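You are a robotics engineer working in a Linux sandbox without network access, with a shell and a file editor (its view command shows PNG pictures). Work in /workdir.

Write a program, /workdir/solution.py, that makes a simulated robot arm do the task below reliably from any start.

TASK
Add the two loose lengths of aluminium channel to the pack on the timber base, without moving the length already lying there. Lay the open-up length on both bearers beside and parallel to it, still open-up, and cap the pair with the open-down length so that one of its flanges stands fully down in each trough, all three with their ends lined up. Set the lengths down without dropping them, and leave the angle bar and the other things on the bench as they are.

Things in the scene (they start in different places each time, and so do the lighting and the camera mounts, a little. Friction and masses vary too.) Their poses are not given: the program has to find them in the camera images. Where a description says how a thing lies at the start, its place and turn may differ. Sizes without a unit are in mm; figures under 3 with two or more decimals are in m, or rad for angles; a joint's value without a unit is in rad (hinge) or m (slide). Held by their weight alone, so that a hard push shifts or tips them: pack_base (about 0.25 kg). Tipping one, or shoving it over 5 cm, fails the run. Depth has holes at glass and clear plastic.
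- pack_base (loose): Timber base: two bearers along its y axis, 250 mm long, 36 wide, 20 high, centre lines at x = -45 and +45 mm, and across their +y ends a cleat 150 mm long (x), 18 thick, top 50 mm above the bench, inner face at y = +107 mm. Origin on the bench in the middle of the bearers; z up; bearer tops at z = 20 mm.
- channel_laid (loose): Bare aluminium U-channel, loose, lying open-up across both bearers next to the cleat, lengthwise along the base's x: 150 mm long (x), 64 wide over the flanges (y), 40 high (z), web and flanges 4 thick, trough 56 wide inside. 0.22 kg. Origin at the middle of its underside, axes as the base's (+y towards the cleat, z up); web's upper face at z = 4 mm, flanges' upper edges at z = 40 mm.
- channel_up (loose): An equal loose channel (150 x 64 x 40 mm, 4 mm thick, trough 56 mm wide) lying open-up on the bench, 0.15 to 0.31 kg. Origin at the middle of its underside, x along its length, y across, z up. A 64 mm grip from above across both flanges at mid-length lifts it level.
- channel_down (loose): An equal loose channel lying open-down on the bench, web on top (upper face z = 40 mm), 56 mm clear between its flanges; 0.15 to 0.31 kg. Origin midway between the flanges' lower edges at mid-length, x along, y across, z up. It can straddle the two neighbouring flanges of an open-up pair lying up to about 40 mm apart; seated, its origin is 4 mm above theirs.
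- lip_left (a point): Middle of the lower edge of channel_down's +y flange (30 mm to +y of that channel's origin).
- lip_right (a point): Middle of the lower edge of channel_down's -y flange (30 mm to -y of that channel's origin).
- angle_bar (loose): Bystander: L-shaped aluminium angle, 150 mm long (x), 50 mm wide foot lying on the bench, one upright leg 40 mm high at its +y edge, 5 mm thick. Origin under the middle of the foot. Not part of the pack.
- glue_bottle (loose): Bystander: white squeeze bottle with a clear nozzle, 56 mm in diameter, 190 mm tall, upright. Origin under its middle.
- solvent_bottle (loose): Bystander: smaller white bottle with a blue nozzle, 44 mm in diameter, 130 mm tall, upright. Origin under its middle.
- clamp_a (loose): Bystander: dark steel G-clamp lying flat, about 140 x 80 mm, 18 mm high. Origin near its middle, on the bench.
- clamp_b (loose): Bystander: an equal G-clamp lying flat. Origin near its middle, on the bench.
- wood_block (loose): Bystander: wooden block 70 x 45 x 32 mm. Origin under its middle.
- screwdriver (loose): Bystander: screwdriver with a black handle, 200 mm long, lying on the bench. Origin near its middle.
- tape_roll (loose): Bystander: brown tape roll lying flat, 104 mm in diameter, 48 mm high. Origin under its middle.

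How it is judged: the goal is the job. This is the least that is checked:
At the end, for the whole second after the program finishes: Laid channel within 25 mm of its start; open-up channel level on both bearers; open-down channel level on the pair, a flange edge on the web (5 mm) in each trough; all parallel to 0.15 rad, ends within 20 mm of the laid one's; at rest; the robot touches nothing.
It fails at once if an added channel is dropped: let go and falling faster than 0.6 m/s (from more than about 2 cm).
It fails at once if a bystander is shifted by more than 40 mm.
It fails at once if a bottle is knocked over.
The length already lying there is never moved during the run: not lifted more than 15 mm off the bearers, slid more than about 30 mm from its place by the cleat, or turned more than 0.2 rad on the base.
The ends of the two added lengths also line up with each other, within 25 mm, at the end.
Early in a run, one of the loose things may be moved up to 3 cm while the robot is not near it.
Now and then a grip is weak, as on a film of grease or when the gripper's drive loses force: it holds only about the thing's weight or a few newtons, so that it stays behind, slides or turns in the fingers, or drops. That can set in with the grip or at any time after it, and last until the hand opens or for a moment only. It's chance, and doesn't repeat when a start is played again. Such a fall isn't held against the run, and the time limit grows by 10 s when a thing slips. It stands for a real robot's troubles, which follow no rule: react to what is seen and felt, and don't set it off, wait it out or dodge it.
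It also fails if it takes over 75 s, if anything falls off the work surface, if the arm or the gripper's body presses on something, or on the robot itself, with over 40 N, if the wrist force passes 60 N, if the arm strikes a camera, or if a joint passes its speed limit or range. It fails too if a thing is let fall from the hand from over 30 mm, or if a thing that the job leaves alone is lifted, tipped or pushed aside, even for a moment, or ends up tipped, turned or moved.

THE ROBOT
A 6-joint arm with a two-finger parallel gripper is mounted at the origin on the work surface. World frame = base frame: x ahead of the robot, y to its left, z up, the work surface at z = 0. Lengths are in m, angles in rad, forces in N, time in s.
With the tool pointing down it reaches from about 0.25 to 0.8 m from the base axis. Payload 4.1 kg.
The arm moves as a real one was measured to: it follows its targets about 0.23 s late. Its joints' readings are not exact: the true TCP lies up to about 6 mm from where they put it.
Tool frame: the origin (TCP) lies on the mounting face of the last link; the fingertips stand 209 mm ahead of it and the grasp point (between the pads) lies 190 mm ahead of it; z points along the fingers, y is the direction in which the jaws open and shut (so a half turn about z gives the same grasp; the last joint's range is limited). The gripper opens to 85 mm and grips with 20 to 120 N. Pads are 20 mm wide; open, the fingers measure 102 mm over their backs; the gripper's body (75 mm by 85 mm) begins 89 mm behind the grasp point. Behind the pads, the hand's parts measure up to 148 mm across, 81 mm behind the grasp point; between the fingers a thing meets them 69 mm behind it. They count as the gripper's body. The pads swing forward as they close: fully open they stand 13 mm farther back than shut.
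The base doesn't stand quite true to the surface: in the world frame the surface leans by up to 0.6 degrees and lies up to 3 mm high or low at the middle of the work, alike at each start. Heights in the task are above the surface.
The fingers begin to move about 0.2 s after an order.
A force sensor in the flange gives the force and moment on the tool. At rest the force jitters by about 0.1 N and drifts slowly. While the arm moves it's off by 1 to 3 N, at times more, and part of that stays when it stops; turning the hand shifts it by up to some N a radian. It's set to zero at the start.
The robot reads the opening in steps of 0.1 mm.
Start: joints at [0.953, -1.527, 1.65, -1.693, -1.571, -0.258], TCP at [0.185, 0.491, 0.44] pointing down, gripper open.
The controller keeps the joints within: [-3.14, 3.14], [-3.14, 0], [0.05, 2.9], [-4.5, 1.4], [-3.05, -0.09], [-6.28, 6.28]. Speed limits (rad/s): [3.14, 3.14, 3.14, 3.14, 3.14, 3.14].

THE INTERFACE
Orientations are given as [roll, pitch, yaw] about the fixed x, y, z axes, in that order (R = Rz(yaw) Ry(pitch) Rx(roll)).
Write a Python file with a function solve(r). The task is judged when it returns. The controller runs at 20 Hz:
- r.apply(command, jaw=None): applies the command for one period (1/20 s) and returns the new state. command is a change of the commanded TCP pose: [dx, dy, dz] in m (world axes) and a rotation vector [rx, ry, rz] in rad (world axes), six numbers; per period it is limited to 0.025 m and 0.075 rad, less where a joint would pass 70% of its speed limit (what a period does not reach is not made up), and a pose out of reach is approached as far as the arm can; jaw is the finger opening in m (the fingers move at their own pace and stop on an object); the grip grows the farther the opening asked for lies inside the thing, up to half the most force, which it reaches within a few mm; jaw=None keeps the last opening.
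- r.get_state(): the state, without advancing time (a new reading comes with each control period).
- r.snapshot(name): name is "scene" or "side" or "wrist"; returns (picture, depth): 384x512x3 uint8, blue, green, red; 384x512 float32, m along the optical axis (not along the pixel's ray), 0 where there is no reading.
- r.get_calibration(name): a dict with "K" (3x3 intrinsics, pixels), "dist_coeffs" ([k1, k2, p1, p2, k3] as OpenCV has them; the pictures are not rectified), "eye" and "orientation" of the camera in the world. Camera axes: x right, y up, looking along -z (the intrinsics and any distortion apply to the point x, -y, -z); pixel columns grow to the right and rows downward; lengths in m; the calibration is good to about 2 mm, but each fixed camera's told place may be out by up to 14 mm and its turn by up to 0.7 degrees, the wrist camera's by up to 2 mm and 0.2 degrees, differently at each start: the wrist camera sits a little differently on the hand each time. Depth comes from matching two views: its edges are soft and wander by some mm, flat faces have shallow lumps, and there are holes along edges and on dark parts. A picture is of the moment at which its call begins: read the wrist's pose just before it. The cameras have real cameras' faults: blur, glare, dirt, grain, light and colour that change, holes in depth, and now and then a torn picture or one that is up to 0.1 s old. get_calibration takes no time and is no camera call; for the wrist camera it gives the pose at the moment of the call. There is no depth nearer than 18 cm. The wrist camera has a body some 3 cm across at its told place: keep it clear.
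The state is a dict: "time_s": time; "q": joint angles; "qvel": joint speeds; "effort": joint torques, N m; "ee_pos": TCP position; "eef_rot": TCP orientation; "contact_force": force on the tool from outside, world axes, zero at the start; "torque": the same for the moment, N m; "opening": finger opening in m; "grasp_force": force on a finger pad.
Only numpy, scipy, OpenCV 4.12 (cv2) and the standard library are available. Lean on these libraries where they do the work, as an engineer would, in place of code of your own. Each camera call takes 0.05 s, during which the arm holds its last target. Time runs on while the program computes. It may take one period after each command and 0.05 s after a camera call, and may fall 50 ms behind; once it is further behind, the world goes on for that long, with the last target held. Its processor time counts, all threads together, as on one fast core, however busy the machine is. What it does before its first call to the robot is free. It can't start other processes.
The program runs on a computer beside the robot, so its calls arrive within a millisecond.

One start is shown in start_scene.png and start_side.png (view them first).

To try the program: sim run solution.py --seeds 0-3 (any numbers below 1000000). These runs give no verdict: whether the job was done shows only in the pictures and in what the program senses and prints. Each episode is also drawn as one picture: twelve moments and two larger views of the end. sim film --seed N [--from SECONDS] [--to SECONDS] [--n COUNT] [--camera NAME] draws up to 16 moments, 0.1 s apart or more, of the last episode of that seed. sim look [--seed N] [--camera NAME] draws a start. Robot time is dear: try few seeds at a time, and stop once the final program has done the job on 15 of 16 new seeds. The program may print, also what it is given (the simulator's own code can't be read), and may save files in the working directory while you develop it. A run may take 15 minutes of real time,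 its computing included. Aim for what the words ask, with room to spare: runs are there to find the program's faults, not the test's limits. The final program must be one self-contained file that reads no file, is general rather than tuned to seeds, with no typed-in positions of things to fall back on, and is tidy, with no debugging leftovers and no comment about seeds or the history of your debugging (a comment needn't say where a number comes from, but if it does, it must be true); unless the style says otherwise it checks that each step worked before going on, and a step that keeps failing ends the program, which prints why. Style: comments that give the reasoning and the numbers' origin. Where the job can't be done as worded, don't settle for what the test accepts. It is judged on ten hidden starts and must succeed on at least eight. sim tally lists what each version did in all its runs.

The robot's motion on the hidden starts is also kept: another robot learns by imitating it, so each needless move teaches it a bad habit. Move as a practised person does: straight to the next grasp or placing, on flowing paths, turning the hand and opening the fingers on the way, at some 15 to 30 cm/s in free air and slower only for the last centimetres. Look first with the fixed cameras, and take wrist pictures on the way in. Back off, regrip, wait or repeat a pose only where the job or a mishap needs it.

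View /workdir/start_scene.png

View /workdir/start_side.png

```bash
cd /workdir; ls -la; sim --help; sim run --help; sim look --help; sim film --help; nproc; python3 -c "import numpy, scipy, cv2; print(numpy.__version__, scipy.__version__, cv2.__version__)"; python3 -c "import matplotlib"
```

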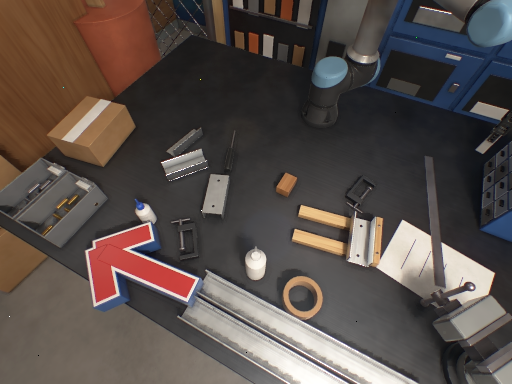

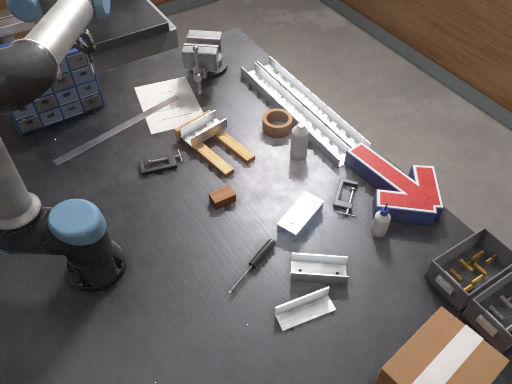

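```text
total 540
drwxr-xr-x  3 agent agent   4096 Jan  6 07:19 .
drwxr-xr-x 23 root  root    4096 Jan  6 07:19 ..
drwxr-xr-x  2 agent agent   4096 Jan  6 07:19 pics
-rw-r--r--  1 agent agent 243831 Jan  1  1970 start_scene.png
-rw-r--r--  1 agent agent 293240 Jan  1  1970 start_side.png
usage: sim [-h] {run,look,film,tally} ...

positional arguments:
  {run,look,film,tally}

options:
  -h, --help            show this help message and exit
usage: sim run [-h] [--seeds SEEDS] [--film] program

positional arguments:
  program

options:
  -h, --help     show this help message and exit
  --seeds SEEDS
  --film
usage: sim look [-h] [--seed SEED] [--camera CAMERA]

options:
  -h, --help       show this help message and exit
  --seed SEED
  --camera CAMERA
usage: sim film [-h] [--seed SEED] [--from START] [--to STOP] [--n N]
                [--camera CAMERA]

options:
  -h, --help       show this help message and exit
  --seed SEED
  --from START
  --to STOP
  --n N
  --camera CAMERA
4
2.3.5 1.16.1 4.12.0
Traceback (most recent call last):
  File "<string>", line 1, in <module>
    import matplotlib
ModuleNotFoundError: No module named 'matplotlib'
```

```bash
cd /workdir; mkdir -p data; cat > cap.py <<'E'
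import numpy as np, pickle, time, os
def solve(r):
    out={'state':r.get_state()}
    for n in ('scene','side','wrist'):
        out[n]=[(r.get_calibration(n),)+tuple(r.snapshot(n)) for k in range(2)]
        print(n,out[n][0][0])
    print(out['state'])
    k=len(os.listdir('/workdir/data'))
    pickle.dump(out,open('/workdir/data/s%d.pkl'%k,'wb'))
E
time sim run cap.py --seeds 0; ls data pics; for s in 1 2 3; do sim look --seed $s; done; ls pics
```

```text
seed 0: ran (1.6 s)
  peaks (forces smoothed over 0.04 s; joint_speed as a share of its limit): {'wrist_N': 0.02, 'joint_speed': 0.0}
  printed:
    scene {'K': array([[269.36888889,   0.        , 255.5       ],
           [  0.        , 269.36888889, 191.5       ],
           [  0.        ,   0.        ,   1.        ]]), 'dist_coeffs': array([ 0.003 , -0.0001,  0.    ,  0.    ,  0.    ]), 'eye': array([0.92590068, 0.12859039, 0.8185082 ]), 'orientation': array([ 0.53617193, -0.00414586,  1.97152297])}
    side {'K': array([[481.12,   0.  , 261.82],
           [  0.  , 481.12, 194.22],
           [  0.  ,   0.  ,   1.  ]]), 'dist_coeffs': array([0.0317, 0.    , 0.    , 0.    , 0.    ]), 'eye': array([-0.02124669, -0.8145671 ,  1.13562249]), 'orientation': array([ 0.70630325,  0.0125506 , -0.61581272])}
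    wrist {'K': array([[314.48 ,   0.   , 257.284],
           [  0.   , 314.088, 192.7  ],
           [  0.   ,   0.   ,   1.   ]]), 'dist_coeffs': array([-5.357e-02,  5.939e-02, -7.800e-04, -1.000e-05, -2.017e-02]), 'eye': array([0.20656969, 0.56573047, 0.41953396]), 'orientation': array([-2.59048774e-01,  2.05092229e-04, -3.59474551e-01])}
    {'time_s': 0.0, 'q': array([ 0.952896, -1.527108,  1.649616, -1.6932  , -1.5708  , -0.25812 ]), 'qvel': array([ 0.00126785, -0.00050159, -0.00204512, -0.00129335, -0.00100899,
           -0.00022456]), 'effort': array([-2.74424353e-02, -2.46645113e+01, -2.30242992e+01, -2.54785949e+00,
            9.31165739e-03,  2.49676778e-03]), 'ee_pos': array([0.1848504 , 0.49138321, 0.43965494]), 'eef_rot': array([-3.14156957e+00,  1.01808248e-04,  1.21101600e+00]), 'contact_force': array([0., 0., 0.]), 'torque': array([-4.38849907e-05, -6.17475840e-04,  3.73517557e-04]), 'grasp_force': 0.0, 'opening': 0.085436}
1 run
data:
s0.pkl

pics:
picture: /workdir/pics/look_1.png
picture: /workdir/pics/look_2.png
picture: /workdir/pics/look_3.png
look_1.png
look_2.png
look_3.png

real	0m7.521s
user	0m0.034s
sys	0m0.004s
```

```bash
cd /workdir; sim run cap.py --seeds 1-7 | grep -E "^seed|eye"; ls data; cat > v.py <<'E'
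import pickle,cv2,numpy as np,sys
d=pickle.load(open('data/s%s.pkl'%sys.argv[1],'rb'))
rows=[]
for n in ('scene','side','wrist'):
    c,im,z=d[n][0]
    lo,hi=np.percentile(z[z>0],[2,90])
    zz=cv2.applyColorMap(np.uint8(np.clip((z-lo)/(hi-lo),0,1)*255),cv2.COLORMAP_TURBO);zz[z==0]=0
    rows.append(np.hstack([im,zz]))
cv2.imwrite('pics/v.png',cv2.resize(np.vstack(rows),None,fx=1.3,fy=1.3))
E
python3 v.py 0
```

View /workdir/pics/v.png

View /workdir/pics/look_1.png

```text
seed 1: ran (1.6 s)
           [  0.        ,   0.        ,   1.        ]]), 'dist_coeffs': array([ 0.003 , -0.0001,  0.    ,  0.    ,  0.    ]), 'eye': array([0.91350187, 0.15160618, 0.81108511]), 'orientation': array([0.50065723, 0.01512973, 2.03192284])}
           [  0.  ,   0.  ,   1.  ]]), 'dist_coeffs': array([0.0317, 0.    , 0.    , 0.    , 0.    ]), 'eye': array([-0.00454995, -0.81799417,  1.13241447]), 'orientation': array([ 0.70578712,  0.00285443, -0.58163822])}
           [  0.   ,   0.   ,   1.   ]]), 'dist_coeffs': array([-5.357e-02,  5.939e-02, -7.800e-04, -1.000e-05, -2.017e-02]), 'eye': array([0.20656944, 0.56573059, 0.41953421]), 'orientation': array([-2.59048774e-01,  2.05092229e-04, -3.59474551e-01])}
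seed 2: ran (1.6 s)
           [  0.        ,   0.        ,   1.        ]]), 'dist_coeffs': array([ 0.003 , -0.0001,  0.    ,  0.    ,  0.    ]), 'eye': array([0.89583866, 0.1611466 , 0.80483827]), 'orientation': array([ 0.51359606, -0.00913236,  2.03647135])}
           [  0.  ,   0.  ,   1.  ]]), 'dist_coeffs': array([0.0317, 0.    , 0.    , 0.    , 0.    ]), 'eye': array([-0.01732391, -0.80206642,  1.14182048]), 'orientation': array([ 0.72763947, -0.02343746, -0.57927604])}
           [  0.   ,   0.   ,   1.   ]]), 'dist_coeffs': array([-5.357e-02,  5.939e-02, -7.800e-04, -1.000e-05, -2.017e-02]), 'eye': array([0.20656717, 0.56573119, 0.41953354]), 'orientation': array([-2.59048774e-01,  2.05092229e-04, -3.59474551e-01])}
seed 3: ran (1.6 s)
           [  0.        ,   0.        ,   1.        ]]), 'dist_coeffs': array([ 0.003 , -0.0001,  0.    ,  0.    ,  0.    ]), 'eye': array([0.91545075, 0.16275492, 0.80605525]), 'orientation': array([0.540858  , 0.01344961, 2.05153285])}
           [  0.  ,   0.  ,   1.  ]]), 'dist_coeffs': array([0.0317, 0.    , 0.    , 0.    , 0.    ]), 'eye': array([-0.00401331, -0.79642389,  1.13199602]), 'orientation': array([ 0.70162278, -0.01993296, -0.56347152])}
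           [  0.   ,   0.   ,   1.   ]]), 'dist_coeffs': array([-5.357e-02,  5.939e-02, -7.800e-04, -1.000e-05, -2.017e-02]), 'eye': array([0.20656887, 0.56573078, 0.41953425]), 'orientation': array([-2.59048774e-01,  2.05092229e-04, -3.59474551e-01])}
seed 4: ran (1.6 s)
           [  0.        ,   0.        ,   1.        ]]), 'dist_coeffs': array([ 0.003 , -0.0001,  0.    ,  0.    ,  0.    ]), 'eye': array([0.93809729, 0.15099064, 0.80727018]), 'orientation': array([ 0.59293061, -0.00482963,  1.99766178])}
           [  0.  ,   0.  ,   1.  ]]), 'dist_coeffs': array([0.0317, 0.    , 0.    , 0.    , 0.    ]), 'eye': array([-0.02838487, -0.80928252,  1.13069484]), 'orientation': array([ 0.70911997,  0.01417853, -0.63924016])}
           [  0.   ,   0.   ,   1.   ]]), 'dist_coeffs': array([-5.357e-02,  5.939e-02, -7.800e-04, -1.000e-05, -2.017e-02]), 'eye': array([0.20657013, 0.56573039, 0.41953433]), 'orientation': array([-2.59048774e-01,  2.05092229e-04, -3.59474551e-01])}
seed 5: ran (1.6 s)
           [  0.        ,   0.        ,   1.        ]]), 'dist_coeffs': array([ 0.003 , -0.0001,  0.    ,  0.    ,  0.    ]), 'eye': array([0.94188158, 0.1547705 , 0.81148796]), 'orientation': array([0.55470574, 0.01079172, 2.02987198])}
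           [  0.  ,   0.  ,   1.  ]]), 'dist_coeffs': array([0.0317, 0.    , 0.    , 0.    , 0.    ]), 'eye': array([-0.0189723 , -0.8190091 ,  1.15517197]), 'orientation': array([ 0.7158144 ,  0.00721889, -0.58075386])}
           [  0.   ,   0.   ,   1.   ]]), 'dist_coeffs': array([-5.357e-02,  5.939e-02, -7.800e-04, -1.000e-05, -2.017e-02]), 'eye': array([0.20656726, 0.56573115, 0.41953346]), 'orientation': array([-2.59048774e-01,  2.05092229e-04, -3.59474551e-01])}
seed 6: ran (1.6 s)
           [  0.        ,   0.        ,   1.        ]]), 'dist_coeffs': array([ 0.003 , -0.0001,  0.    ,  0.    ,  0.    ]), 'eye': array([0.92984442, 0.1633226 , 0.82199999]), 'orientation': array([ 5.42736114e-01, -2.05074553e-04,  2.02063609e+00])}
           [  0.  ,   0.  ,   1.  ]]), 'dist_coeffs': array([0.0317, 0.    , 0.    , 0.    , 0.    ]), 'eye': array([-0.02301085, -0.78340614,  1.12818452]), 'orientation': array([ 0.71763475, -0.01070211, -0.60422981])}
           [  0.   ,   0.   ,   1.   ]]), 'dist_coeffs': array([-5.357e-02,  5.939e-02, -7.800e-04, -1.000e-05, -2.017e-02]), 'eye': array([0.2065694 , 0.56573064, 0.41953437]), 'orientation': array([-2.59048774e-01,  2.05092229e-04, -3.59474551e-01])}
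seed 7: ran (1.6 s)
           [  0.        ,   0.        ,   1.        ]]), 'dist_coeffs': array([ 0.003 , -0.0001,  0.    ,  0.    ,  0.    ]), 'eye': array([0.89887795, 0.14136449, 0.7885911 ]), 'orientation': array([0.52081462, 0.01579488, 1.99026895])}
           [  0.  ,   0.  ,   1.  ]]), 'dist_coeffs': array([0.0317, 0.    , 0.    , 0.    , 0.    ]), 'eye': array([-0.03056729, -0.81604955,  1.13437182]), 'orientation': array([ 0.7132781 ,  0.01625651, -0.60655768])}
           [  0.   ,   0.   ,   1.   ]]), 'dist_coeffs': array([-5.357e-02,  5.939e-02, -7.800e-04, -1.000e-05, -2.017e-02]), 'eye': array([0.20657014, 0.56573056, 0.41953524]), 'orientation': array([-2.59048774e-01,  2.05092229e-04, -3.59474551e-01])}
s0.pkl
s1.pkl
s2.pkl
s3.pkl
s4.pkl
s5.pkl
s6.pkl
s7.pkl
```

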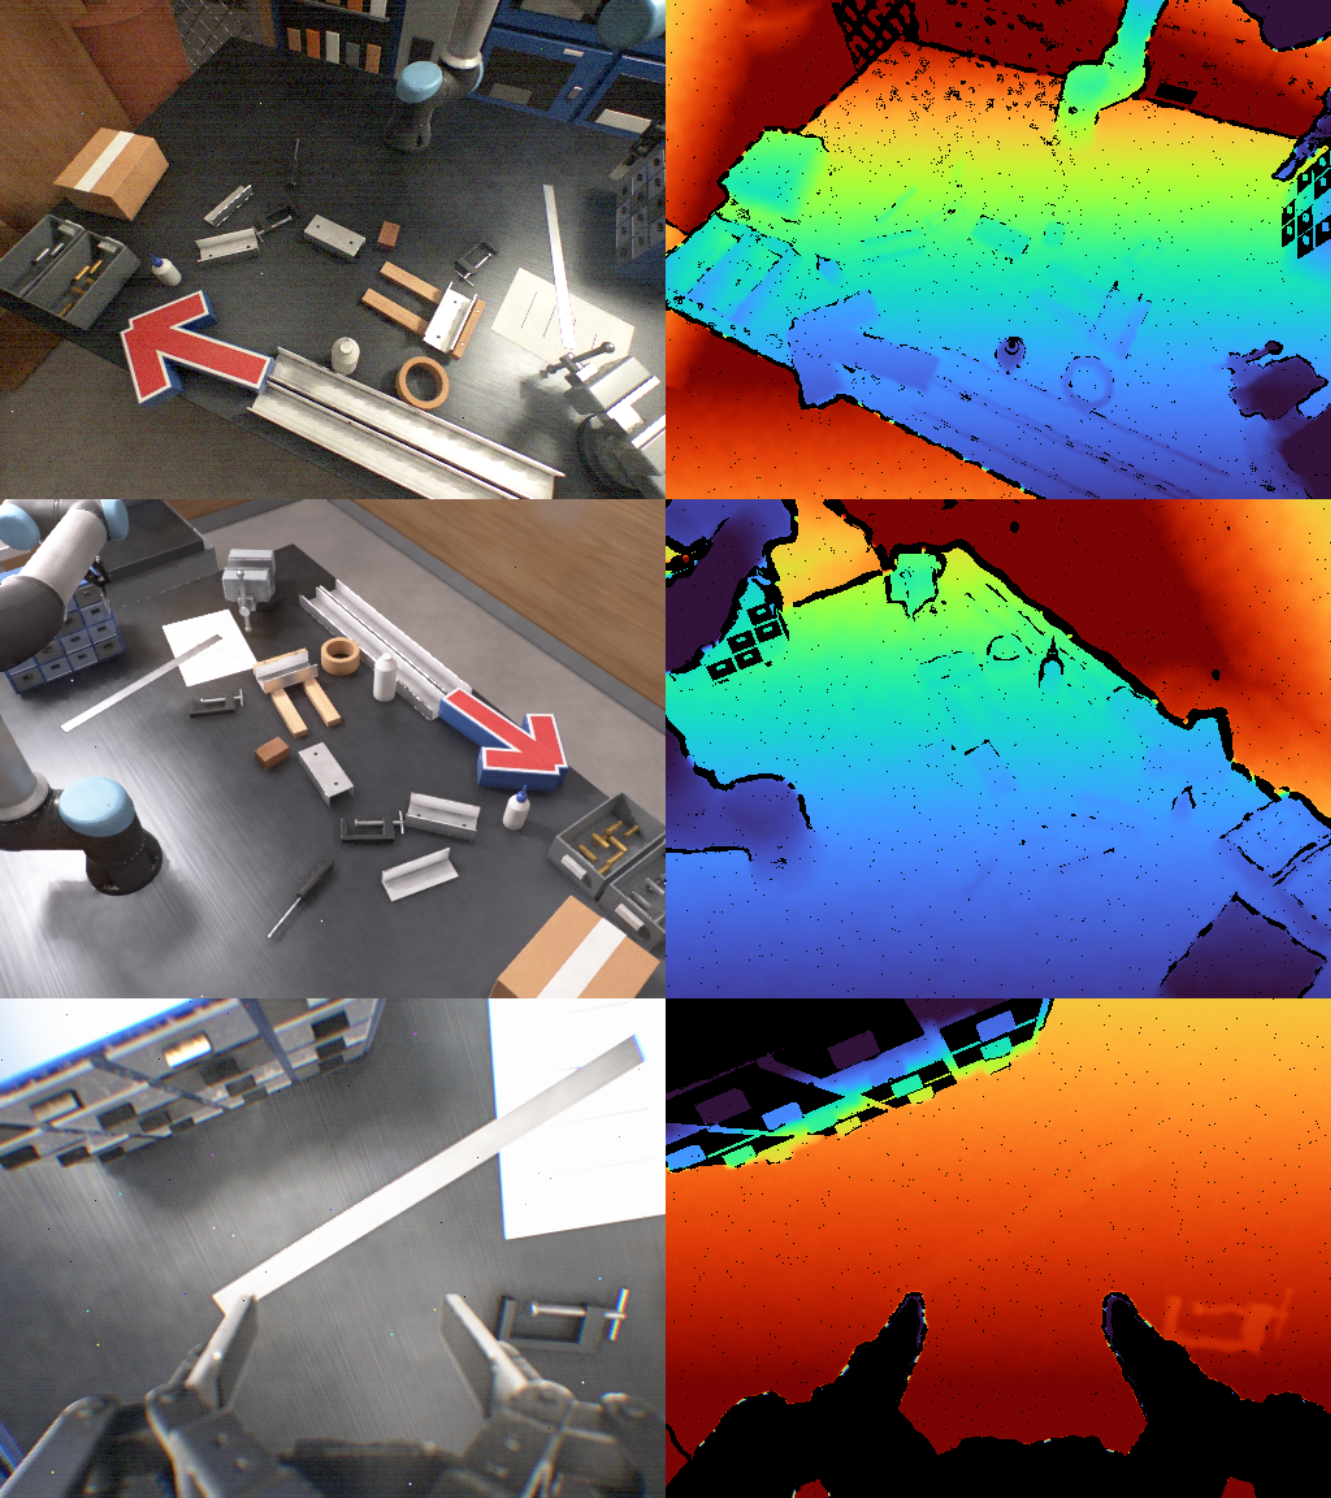

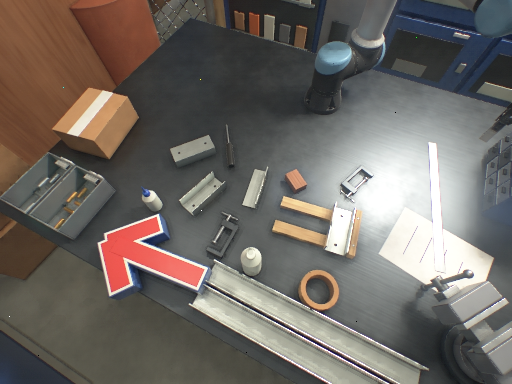

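```bash
cd /workdir; cat > lib0.py <<'E'
import pickle,cv2,numpy as np,sys
from scipy.spatial.transform import Rotation as Rot
def cloud(c,z):
    v,u=np.mgrid[:384,:512]
    p=cv2.undistortPoints(np.stack([u,v],-1).reshape(-1,1,2).astype(np.float32),c['K'],c['dist_coeffs']).reshape(384,512,2)
    P=np.stack([p[...,0]*z,-p[...,1]*z,-z],-1)
    return P@Rot.from_euler('xyz',c['orientation']).as_matrix().T+c['eye']
def plane(P):
    m=(abs(P[:,2])<.03)&(P[:,0]>.2)&(P[:,0]<.75)&(abs(P[:,1])<.5)
    Q=P[m];A=np.c_[Q[:,:2],np.ones(len(Q))];k=np.ones(len(Q),bool)
    for t in (.012,.008,.005,.004,.004):
        w=np.linalg.lstsq(A[k],Q[k,2],rcond=None)[0];k=abs(A@w-Q[:,2])<t
    return w,np.std((A@w-Q[:,2])[k])
E
cat > v2.py <<'E'
from lib0 import *
rows=[]
for s in sys.argv[1:]:
  d=pickle.load(open('data/s%s.pkl'%s,'rb'));row=[]
  for n in ('scene','side'):
    c,im,z=d[n][0]
    P=cloud(c,z)[z>0];C=im[z>0]
    w,sd=plane(P);print(s,n,w,sd)
    h=P[:,2]-np.c_[P[:,:2],np.ones(len(P))]@w
    o=np.argsort(h);P=P[o];h=h[o];C=C[o]
    H=np.zeros((470,740,3),np.uint8)
    i=((P[:,0]-.15)/.0015).astype(int);j=((P[:,1]+.6)/.0015).astype(int)
    m=(i>=0)&(i<469)&(j>=0)&(j<739)&(h<.25)
    col=cv2.applyColorMap(np.uint8(np.clip((h+.005)/.06,0,1)*255)[:,None],cv2.COLORMAP_TURBO)[:,0]
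    for a in (0,1):
      for b in (0,1): H[i[m]+a,j[m]+b]=col[m]
    row.append(H)
  rows.append(np.hstack(row))
cv2.imwrite('pics/v.png',np.vstack(rows))
E
python3 v2.py 0 1 2; cp pics/v.png pics/v1.png; python3 v2.py 3 4 5
```

View /workdir/pics/v1.png

View /workdir/pics/v.png

```text
0 scene [-0.00694325 -0.00031926  0.01556591] 0.0018064289029941672
0 side [-0.00787412 -0.00328795 -0.00501693] 0.0021854885431533823
1 scene [ 1.31070497e-06 -1.26746607e-02 -7.52031156e-03] 0.001848443253455485
1 side [ 0.00332352 -0.01868575 -0.00525667] 0.002162943379096011
2 scene [-0.00359009  0.0002506  -0.00110958] 0.0018123927861170765
2 side [ 0.00922997 -0.00593807 -0.00147805] 0.0021686758680491153
3 scene [ 0.00155546 -0.00438741 -0.00216106] 0.0018312663748173805
3 side [-0.0059691  -0.00981937  0.0056342 ] 0.002152881305106109
4 scene [-0.00900768 -0.01083078  0.01662725] 0.0018374989977260532
4 side [-0.00605629 -0.00485785 -0.00167516] 0.002171654834208538
5 scene [ 0.00326015 -0.0071046   0.00579014] 0.0018274651497788325
5 side [ 0.00937895 -0.00988891  0.00306804] 0.002150701150824317
```

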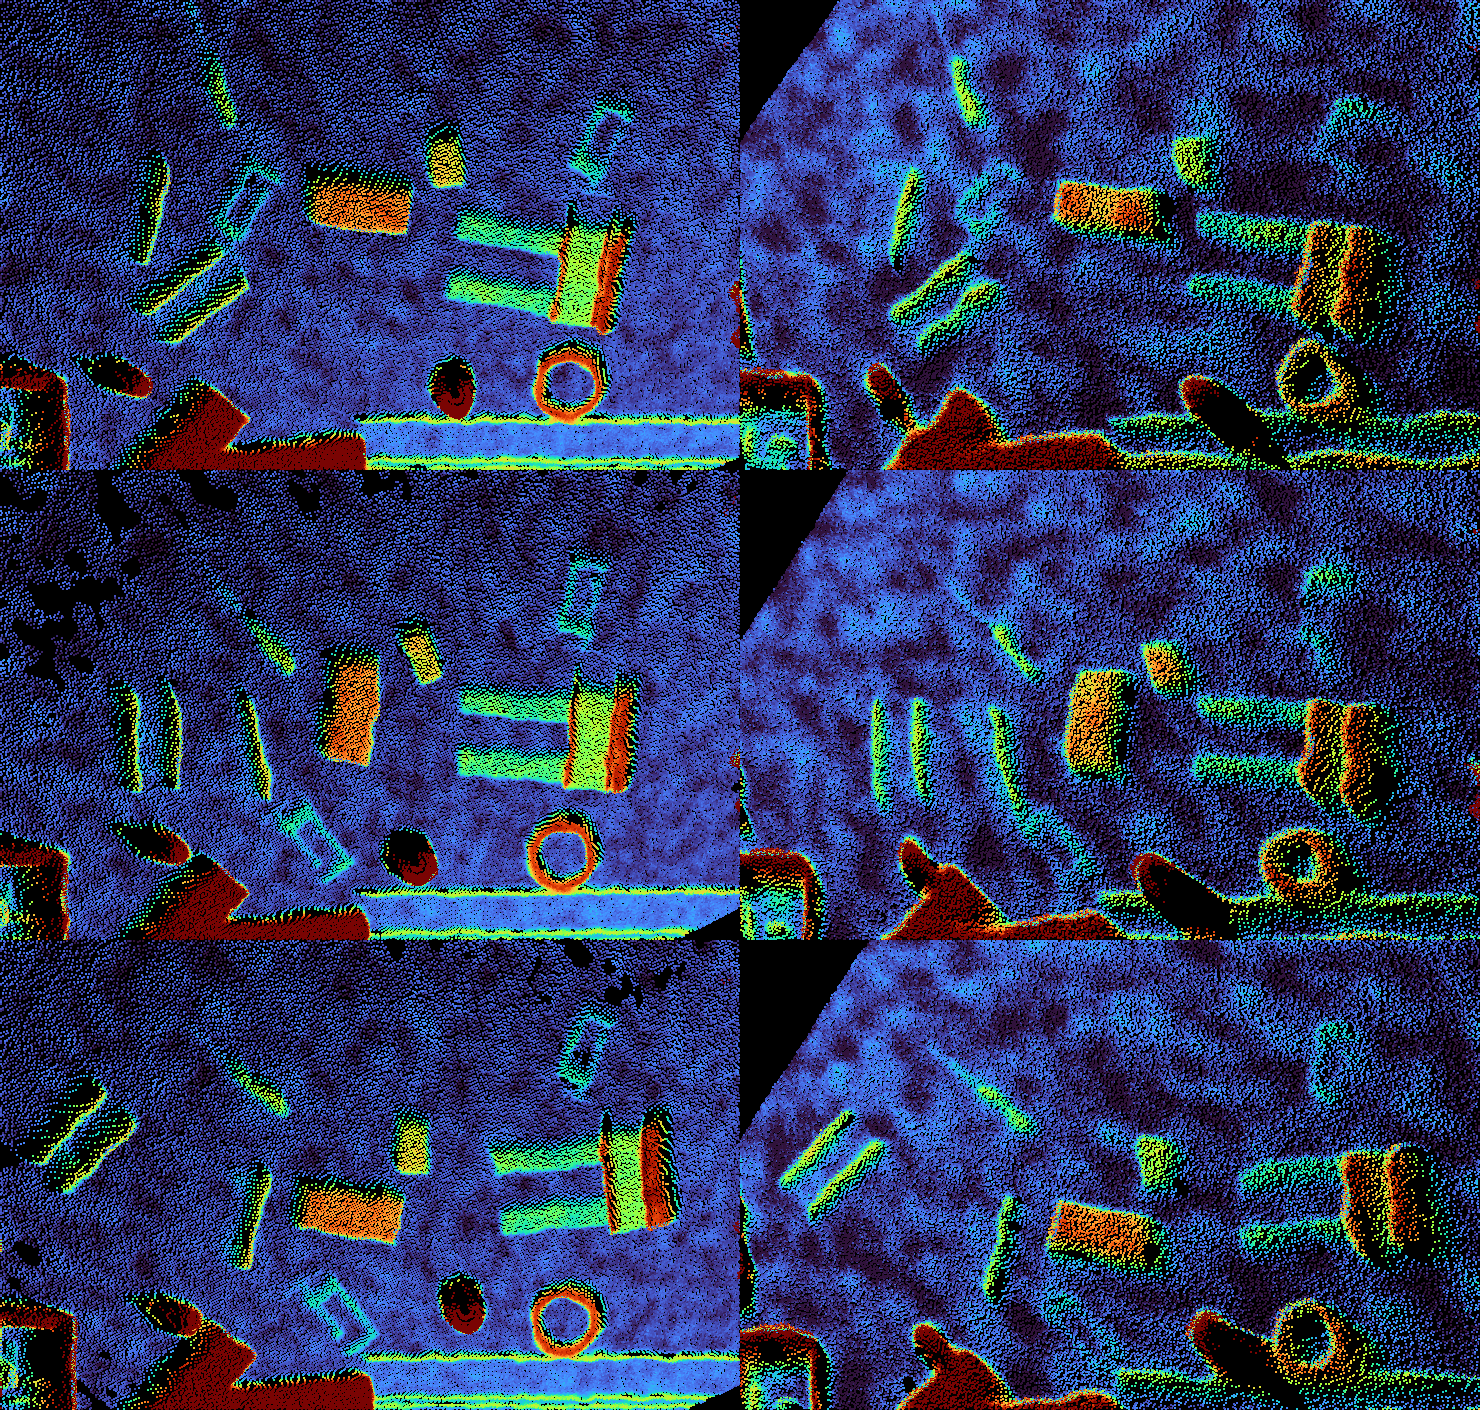

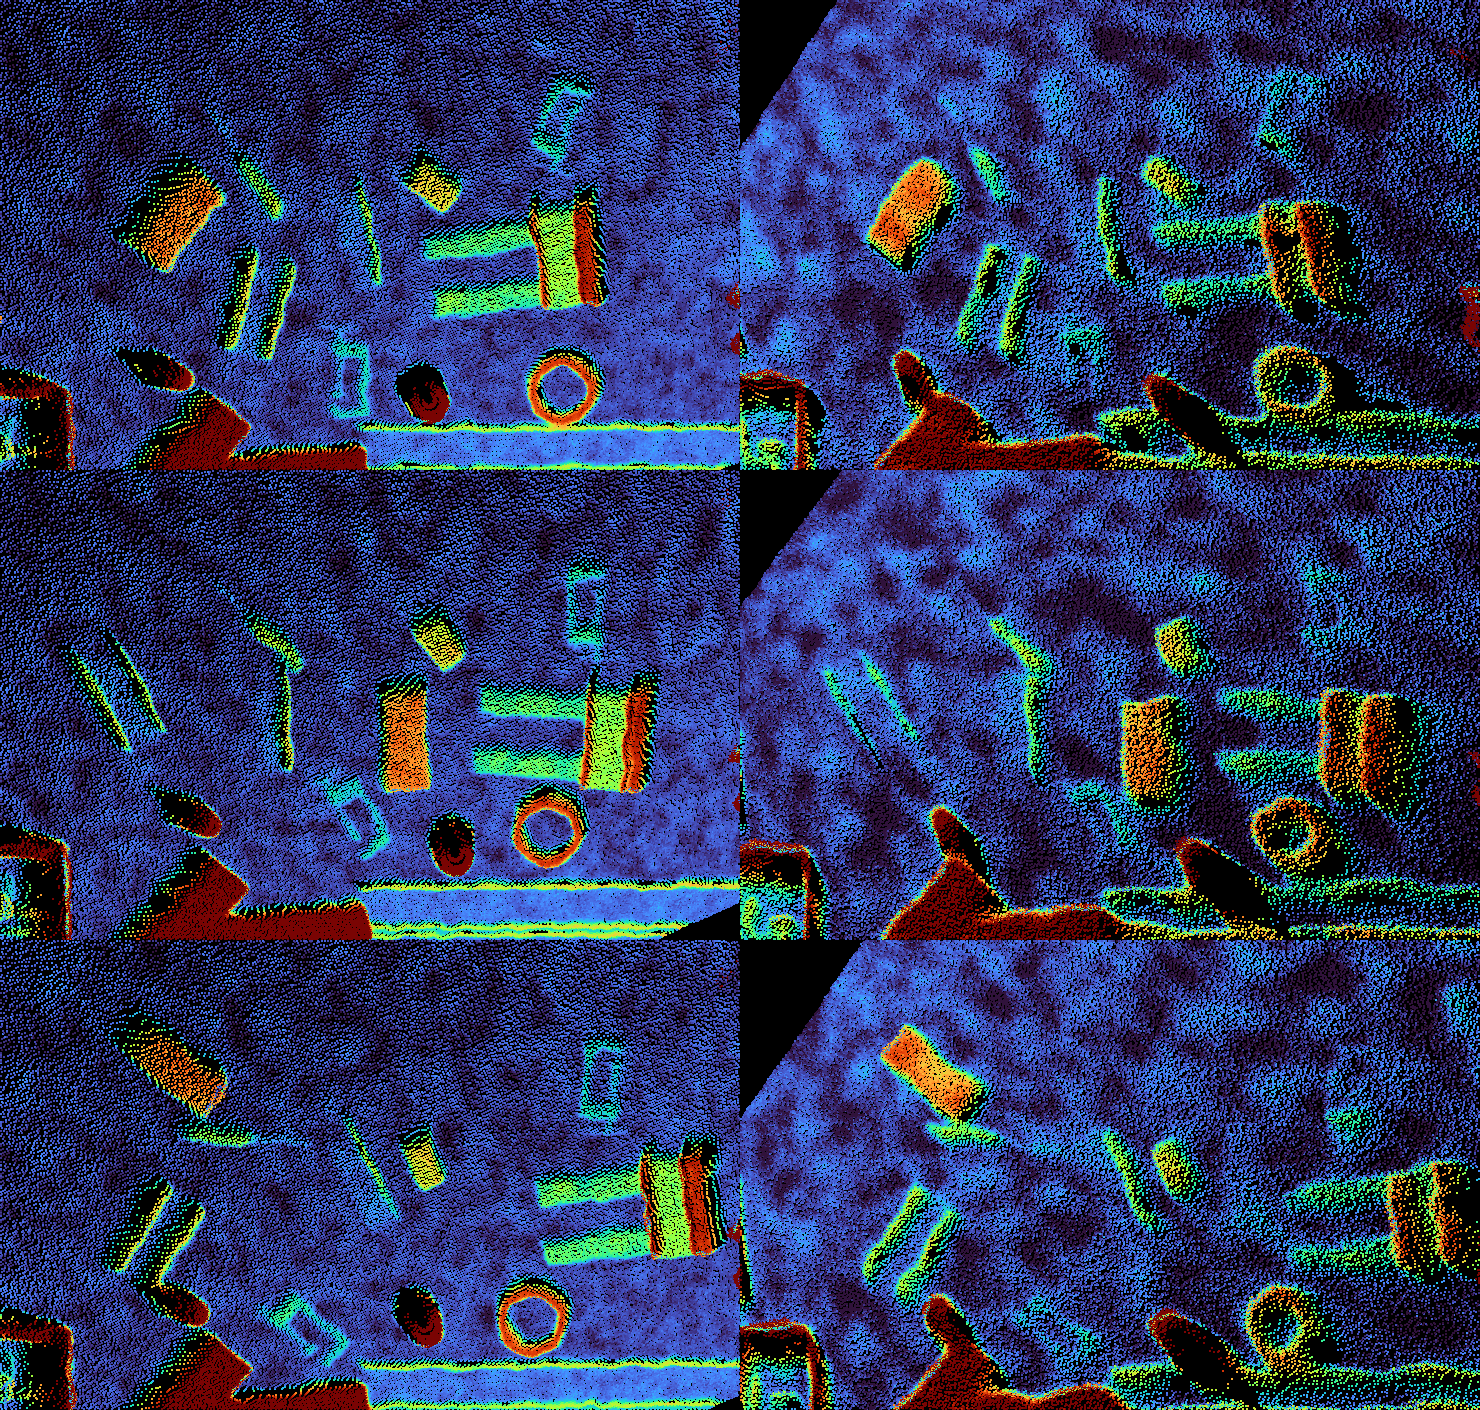

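```bash
cd /workdir; cat > det.py <<'E'
import numpy as np, cv2
from scipy.spatial.transform import Rotation as Rot
LEN,WID,HGT,WALL=.150,.064,.040,.004
UP=[(0,0,LEN/2,WID/2,0,WALL),(0,.03,LEN/2,WALL/2,0,HGT),(0,-.03,LEN/2,WALL/2,0,HGT)]
DOWN=[(0,0,LEN/2,WID/2,HGT-WALL,HGT),(0,.03,LEN/2,WALL/2,0,HGT),(0,-.03,LEN/2,WALL/2,0,HGT)]
def shifted(b,dy,dz): return [(x,y+dy,a,c,z0+dz,z1+dz) for x,y,a,c,z0,z1 in b]
BASE=[(.045,0,.018,.125,0,.02),(-.045,0,.018,.125,0,.02),(0,.116,.075,.009,.02,.05)]
PACK=BASE+shifted(UP,.072,.02)
CELL=.004; X0,Y0=.1,-.7; NX,NY=200,320
_rays={}
def cloud(name,c,z):
    if name not in _rays:
        v,u=np.mgrid[:384,:512]
        p=cv2.undistortPoints(np.stack([u,v],-1).reshape(-1,1,2).astype(np.float32),c['K'],c['dist_coeffs']).reshape(384,512,2)
        _rays[name]=np.dstack([p[...,0],-p[...,1],-np.ones((384,512),np.float32)])
    R=Rot.from_euler('xyz',c['orientation']).as_matrix().astype(np.float32)
    m=z>0
    return (_rays[name][m]*z[m,None])@R.T+c['eye'].astype(np.float32)
def hmap(P):
    i=np.floor((P[:,0]-X0)/CELL+.5).astype(int);j=np.floor((P[:,1]-Y0)/CELL+.5).astype(int)
    m=(i>=0)&(i<NX)&(j>=0)&(j<NY)&(P[:,2]>-.05)&(P[:,2]<.22)
    P,i,j=P[m],i[m],j[m]
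    Q=P[::7];A=np.c_[Q[:,:2],np.ones(len(Q))];k=abs(Q[:,2]-np.median(Q[:,2]))<.015
    for t in (.008,.005,.004,.004):
        w=np.linalg.lstsq(A[k],Q[k,2],rcond=None)[0];k=abs(A@w-Q[:,2])<t
    h=P[:,2]-P[:,:2]@w[:2]-w[2]
    H=np.full((NX,NY),-1,np.float32);np.maximum.at(H,(i,j),h.astype(np.float32))
    ok=(H>-1).astype(np.float32)
    W=cv2.GaussianBlur(ok,(0,0),.7)
    Hs=cv2.GaussianBlur(np.clip(H,-.005,.07)*ok,(0,0),.7)/np.maximum(W,1e-3)
    return Hs,np.minimum(W*2,1),H
def template(boxes,yaw,margin,thick):
    ex=max(abs(b[0])+b[2] for b in boxes)+margin; ey=max(abs(b[1])+b[3] for b in boxes)+margin
    n=int(np.hypot(ex,ey)/CELL)+1
    X,Y=np.mgrid[-n:n+1,-n:n+1]*CELL
    c,s=np.cos(yaw),np.sin(yaw);x=c*X+s*Y;y=-s*X+c*Y
    T=np.zeros_like(x)
    for bx,by,a,b,z0,z1 in boxes:
        T=np.maximum(T,z1*np.clip((a-abs(x-bx))/CELL+.5,0,1)*np.clip((max(b,thick)-abs(y-by))/CELL+.5,0,1))
    return cv2.GaussianBlur(T.astype(np.float32),(0,0),1.1),((abs(x)<ex)&(abs(y)<ey)).astype(np.float32)
def match(Hs,W,boxes,yaws):
    best=np.full(Hs.shape,9.,np.float32);by=np.zeros(Hs.shape,np.float32)
    f=lambda a,k: cv2.filter2D(a,-1,k,borderType=cv2.BORDER_CONSTANT)
    for yaw in yaws:
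        T,M=template(boxes,yaw,.014,.005)
        tt=f(W,T*T*M);e=f(W*Hs*Hs,M)-2*f(W*Hs,T*M)+tt
        full=(T*T*M).sum()
        e=(e+.3*(full-tt))/full
        k=e<best;best[k]=e[k];by[k]=yaw
    return best,by
def peaks(best,by,n=2):
    best=best.copy();out=[]
    for _ in range(n):
        i,j=np.unravel_index(best.argmin(),best.shape)
        out.append((X0+i*CELL,Y0+j*CELL,float(by[i,j]),float(best[i,j])))
        best[max(i-12,0):i+12,max(j-12,0):j+12]=9
    return out
if __name__=='__main__':
    import pickle,time
    for s in range(8):
        d=pickle.load(open('data/s%d.pkl'%s,'rb'))
        for n in('scene','side'):
            c,im,z=d[n][0];t=time.time()
            Hs,W,H=hmap(cloud(n,c,z));t1=time.time()-t
            for nm,b,ys in(('up',UP,np.arange(24)*np.pi/24),('dn',DOWN,np.arange(24)*np.pi/24),('pk',PACK,np.arange(48)*np.pi/24)):
                print(s,n,nm,np.round(peaks(*match(Hs,W,b,ys)),3).tolist())
        print(t1,time.time()-t)
E
OMP_NUM_THREADS=1 python3 det.py
```

```text
0 scene up [[0.812, 0.468, 1.571, 0.273], [0.596, -0.308, 2.225, 0.28]]
0 scene dn [[0.46, -0.06, 1.44, 0.04], [0.568, 0.296, 3.011, 0.145]]
0 scene pk [[0.552, 0.204, 6.152, 0.079], [0.896, 0.416, 6.152, 0.293]]
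0 side up [[0.888, -0.684, 0.262, 0.297], [0.1, -0.7, 0.0, 0.3]]
0 side dn [[0.46, -0.052, 1.44, 0.047], [0.564, 0.312, 3.011, 0.16]]
0 side pk [[0.548, 0.204, 6.152, 0.148], [0.568, 0.36, 3.011, 0.292]]
0.0481104850769043 1.4154562950134277
1 scene up [[0.812, 0.492, 1.571, 0.258], [0.812, 0.54, 1.571, 0.271]]
1 scene dn [[0.512, -0.072, 3.011, 0.044], [0.556, 0.316, 3.011, 0.134]]
1 scene pk [[0.548, 0.216, 6.152, 0.098], [0.892, 0.448, 0.0, 0.295]]
1 side up [[0.568, -0.364, 0.0, 0.208], [0.1, -0.7, 0.0, 0.3]]
1 side dn [[0.524, -0.072, 3.011, 0.055], [0.576, 0.324, 0.0, 0.164]]
1 side pk [[0.56, 0.208, 6.152, 0.146], [0.1, -0.7, 0.0, 0.3]]
0.02371382713317871 1.4733154773712158
2 scene up [[0.804, 0.484, 1.571, 0.263], [0.804, 0.432, 1.571, 0.283]]
2 scene dn [[0.56, -0.076, 1.44, 0.033], [0.504, 0.372, 0.131, 0.142]]
2 scene pk [[0.516, 0.272, 0.131, 0.115], [0.896, 0.484, 6.152, 0.295]]
2 side up [[0.1, -0.452, 2.225, 0.3], [0.1, -0.7, 0.0, 0.3]]
2 side dn [[0.588, -0.06, 1.309, 0.05], [0.536, 0.384, 0.0, 0.17]]
2 side pk [[0.544, 0.276, 0.131, 0.203], [0.1, -0.7, 0.0, 0.3]]
0.017372846603393555 1.5097157955169678
3 scene up [[0.608, -0.208, 2.88, 0.221], [0.82, 0.468, 1.571, 0.276]]
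3 scene dn [[0.476, -0.332, 2.487, 0.047], [0.532, 0.264, 0.131, 0.147]]
3 scene pk [[0.548, 0.168, 0.131, 0.063], [0.896, 0.576, 3.796, 0.301]]
3 side up [[0.596, -0.216, 2.88, 0.274], [0.1, -0.5, 2.225, 0.3]]
3 side dn [[0.464, -0.348, 2.487, 0.045], [0.524, 0.264, 0.131, 0.163]]
3 side pk [[0.536, 0.152, 0.131, 0.149], [0.1, -0.7, 0.0, 0.3]]
0.02467179298400879 1.3951146602630615
4 scene up [[0.492, -0.416, 0.524, 0.166], [0.8, 0.48, 1.571, 0.294]]
4 scene dn [[0.556, 0.008, 0.0, 0.033], [0.556, 0.34, 3.011, 0.143]]
4 scene pk [[0.548, 0.24, 6.152, 0.109], [0.892, 0.348, 6.152, 0.296]]
4 side up [[0.5, -0.408, 0.524, 0.263], [0.1, -0.7, 0.0, 0.3]]
4 side dn [[0.568, 0.008, 0.0, 0.07], [0.564, 0.352, 0.0, 0.178]]
4 side pk [[0.548, 0.24, 6.152, 0.222], [0.556, 0.1, 3.272, 0.253]]
0.020712852478027344 1.750319242477417
5 scene up [[0.816, 0.472, 1.571, 0.276], [0.864, 0.576, 2.094, 0.3]]
5 scene dn [[0.344, -0.332, 0.916, 0.055], [0.548, 0.436, 0.131, 0.148]]
5 scene pk [[0.56, 0.332, 0.131, 0.128], [0.896, 0.492, 0.0, 0.296]]
5 side up [[0.1, -0.7, 0.0, 0.3], [0.1, -0.652, 0.0, 0.3]]
5 side dn [[0.348, -0.316, 0.916, 0.058], [0.56, 0.456, 0.0, 0.19]]
5 side pk [[0.572, 0.344, 0.131, 0.187], [0.1, -0.7, 0.0, 0.3]]
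0.027325153350830078 1.4739084243774414
6 scene up [[0.532, -0.08, 0.0, 0.181], [0.812, 0.472, 1.571, 0.275]]
6 scene dn [[0.544, -0.24, 0.131, 0.045], [0.556, 0.364, 3.011, 0.164]]
6 scene pk [[0.544, 0.268, 6.152, 0.083], [0.896, 0.48, 0.0, 0.299]]
6 side up [[0.892, -0.692, 0.0, 0.298], [0.1, -0.7, 0.0, 0.3]]
6 side dn [[0.548, -0.224, 0.131, 0.059], [0.564, 0.392, 3.011, 0.177]]
6 side pk [[0.548, 0.28, 6.152, 0.193], [0.896, 0.476, 3.272, 0.288]]
0.023682355880737305 1.5904195308685303
7 scene up [[0.56, -0.228, 0.131, 0.17], [0.804, 0.48, 1.571, 0.255]]
7 scene dn [[0.516, -0.376, 0.131, 0.06], [0.552, 0.304, 3.011, 0.149]]
7 scene pk [[0.548, 0.204, 0.0, 0.108], [0.896, 0.46, 6.152, 0.295]]
7 side up [[0.568, -0.216, 0.131, 0.186], [0.1, -0.7, 0.0, 0.3]]
7 side dn [[0.536, -0.368, 0.131, 0.056], [0.552, 0.32, 3.011, 0.175]]
7 side pk [[0.548, 0.2, 0.0, 0.188], [0.88, 0.264, 1.571, 0.287]]
0.02403998374938965 1.5040712356567383
```

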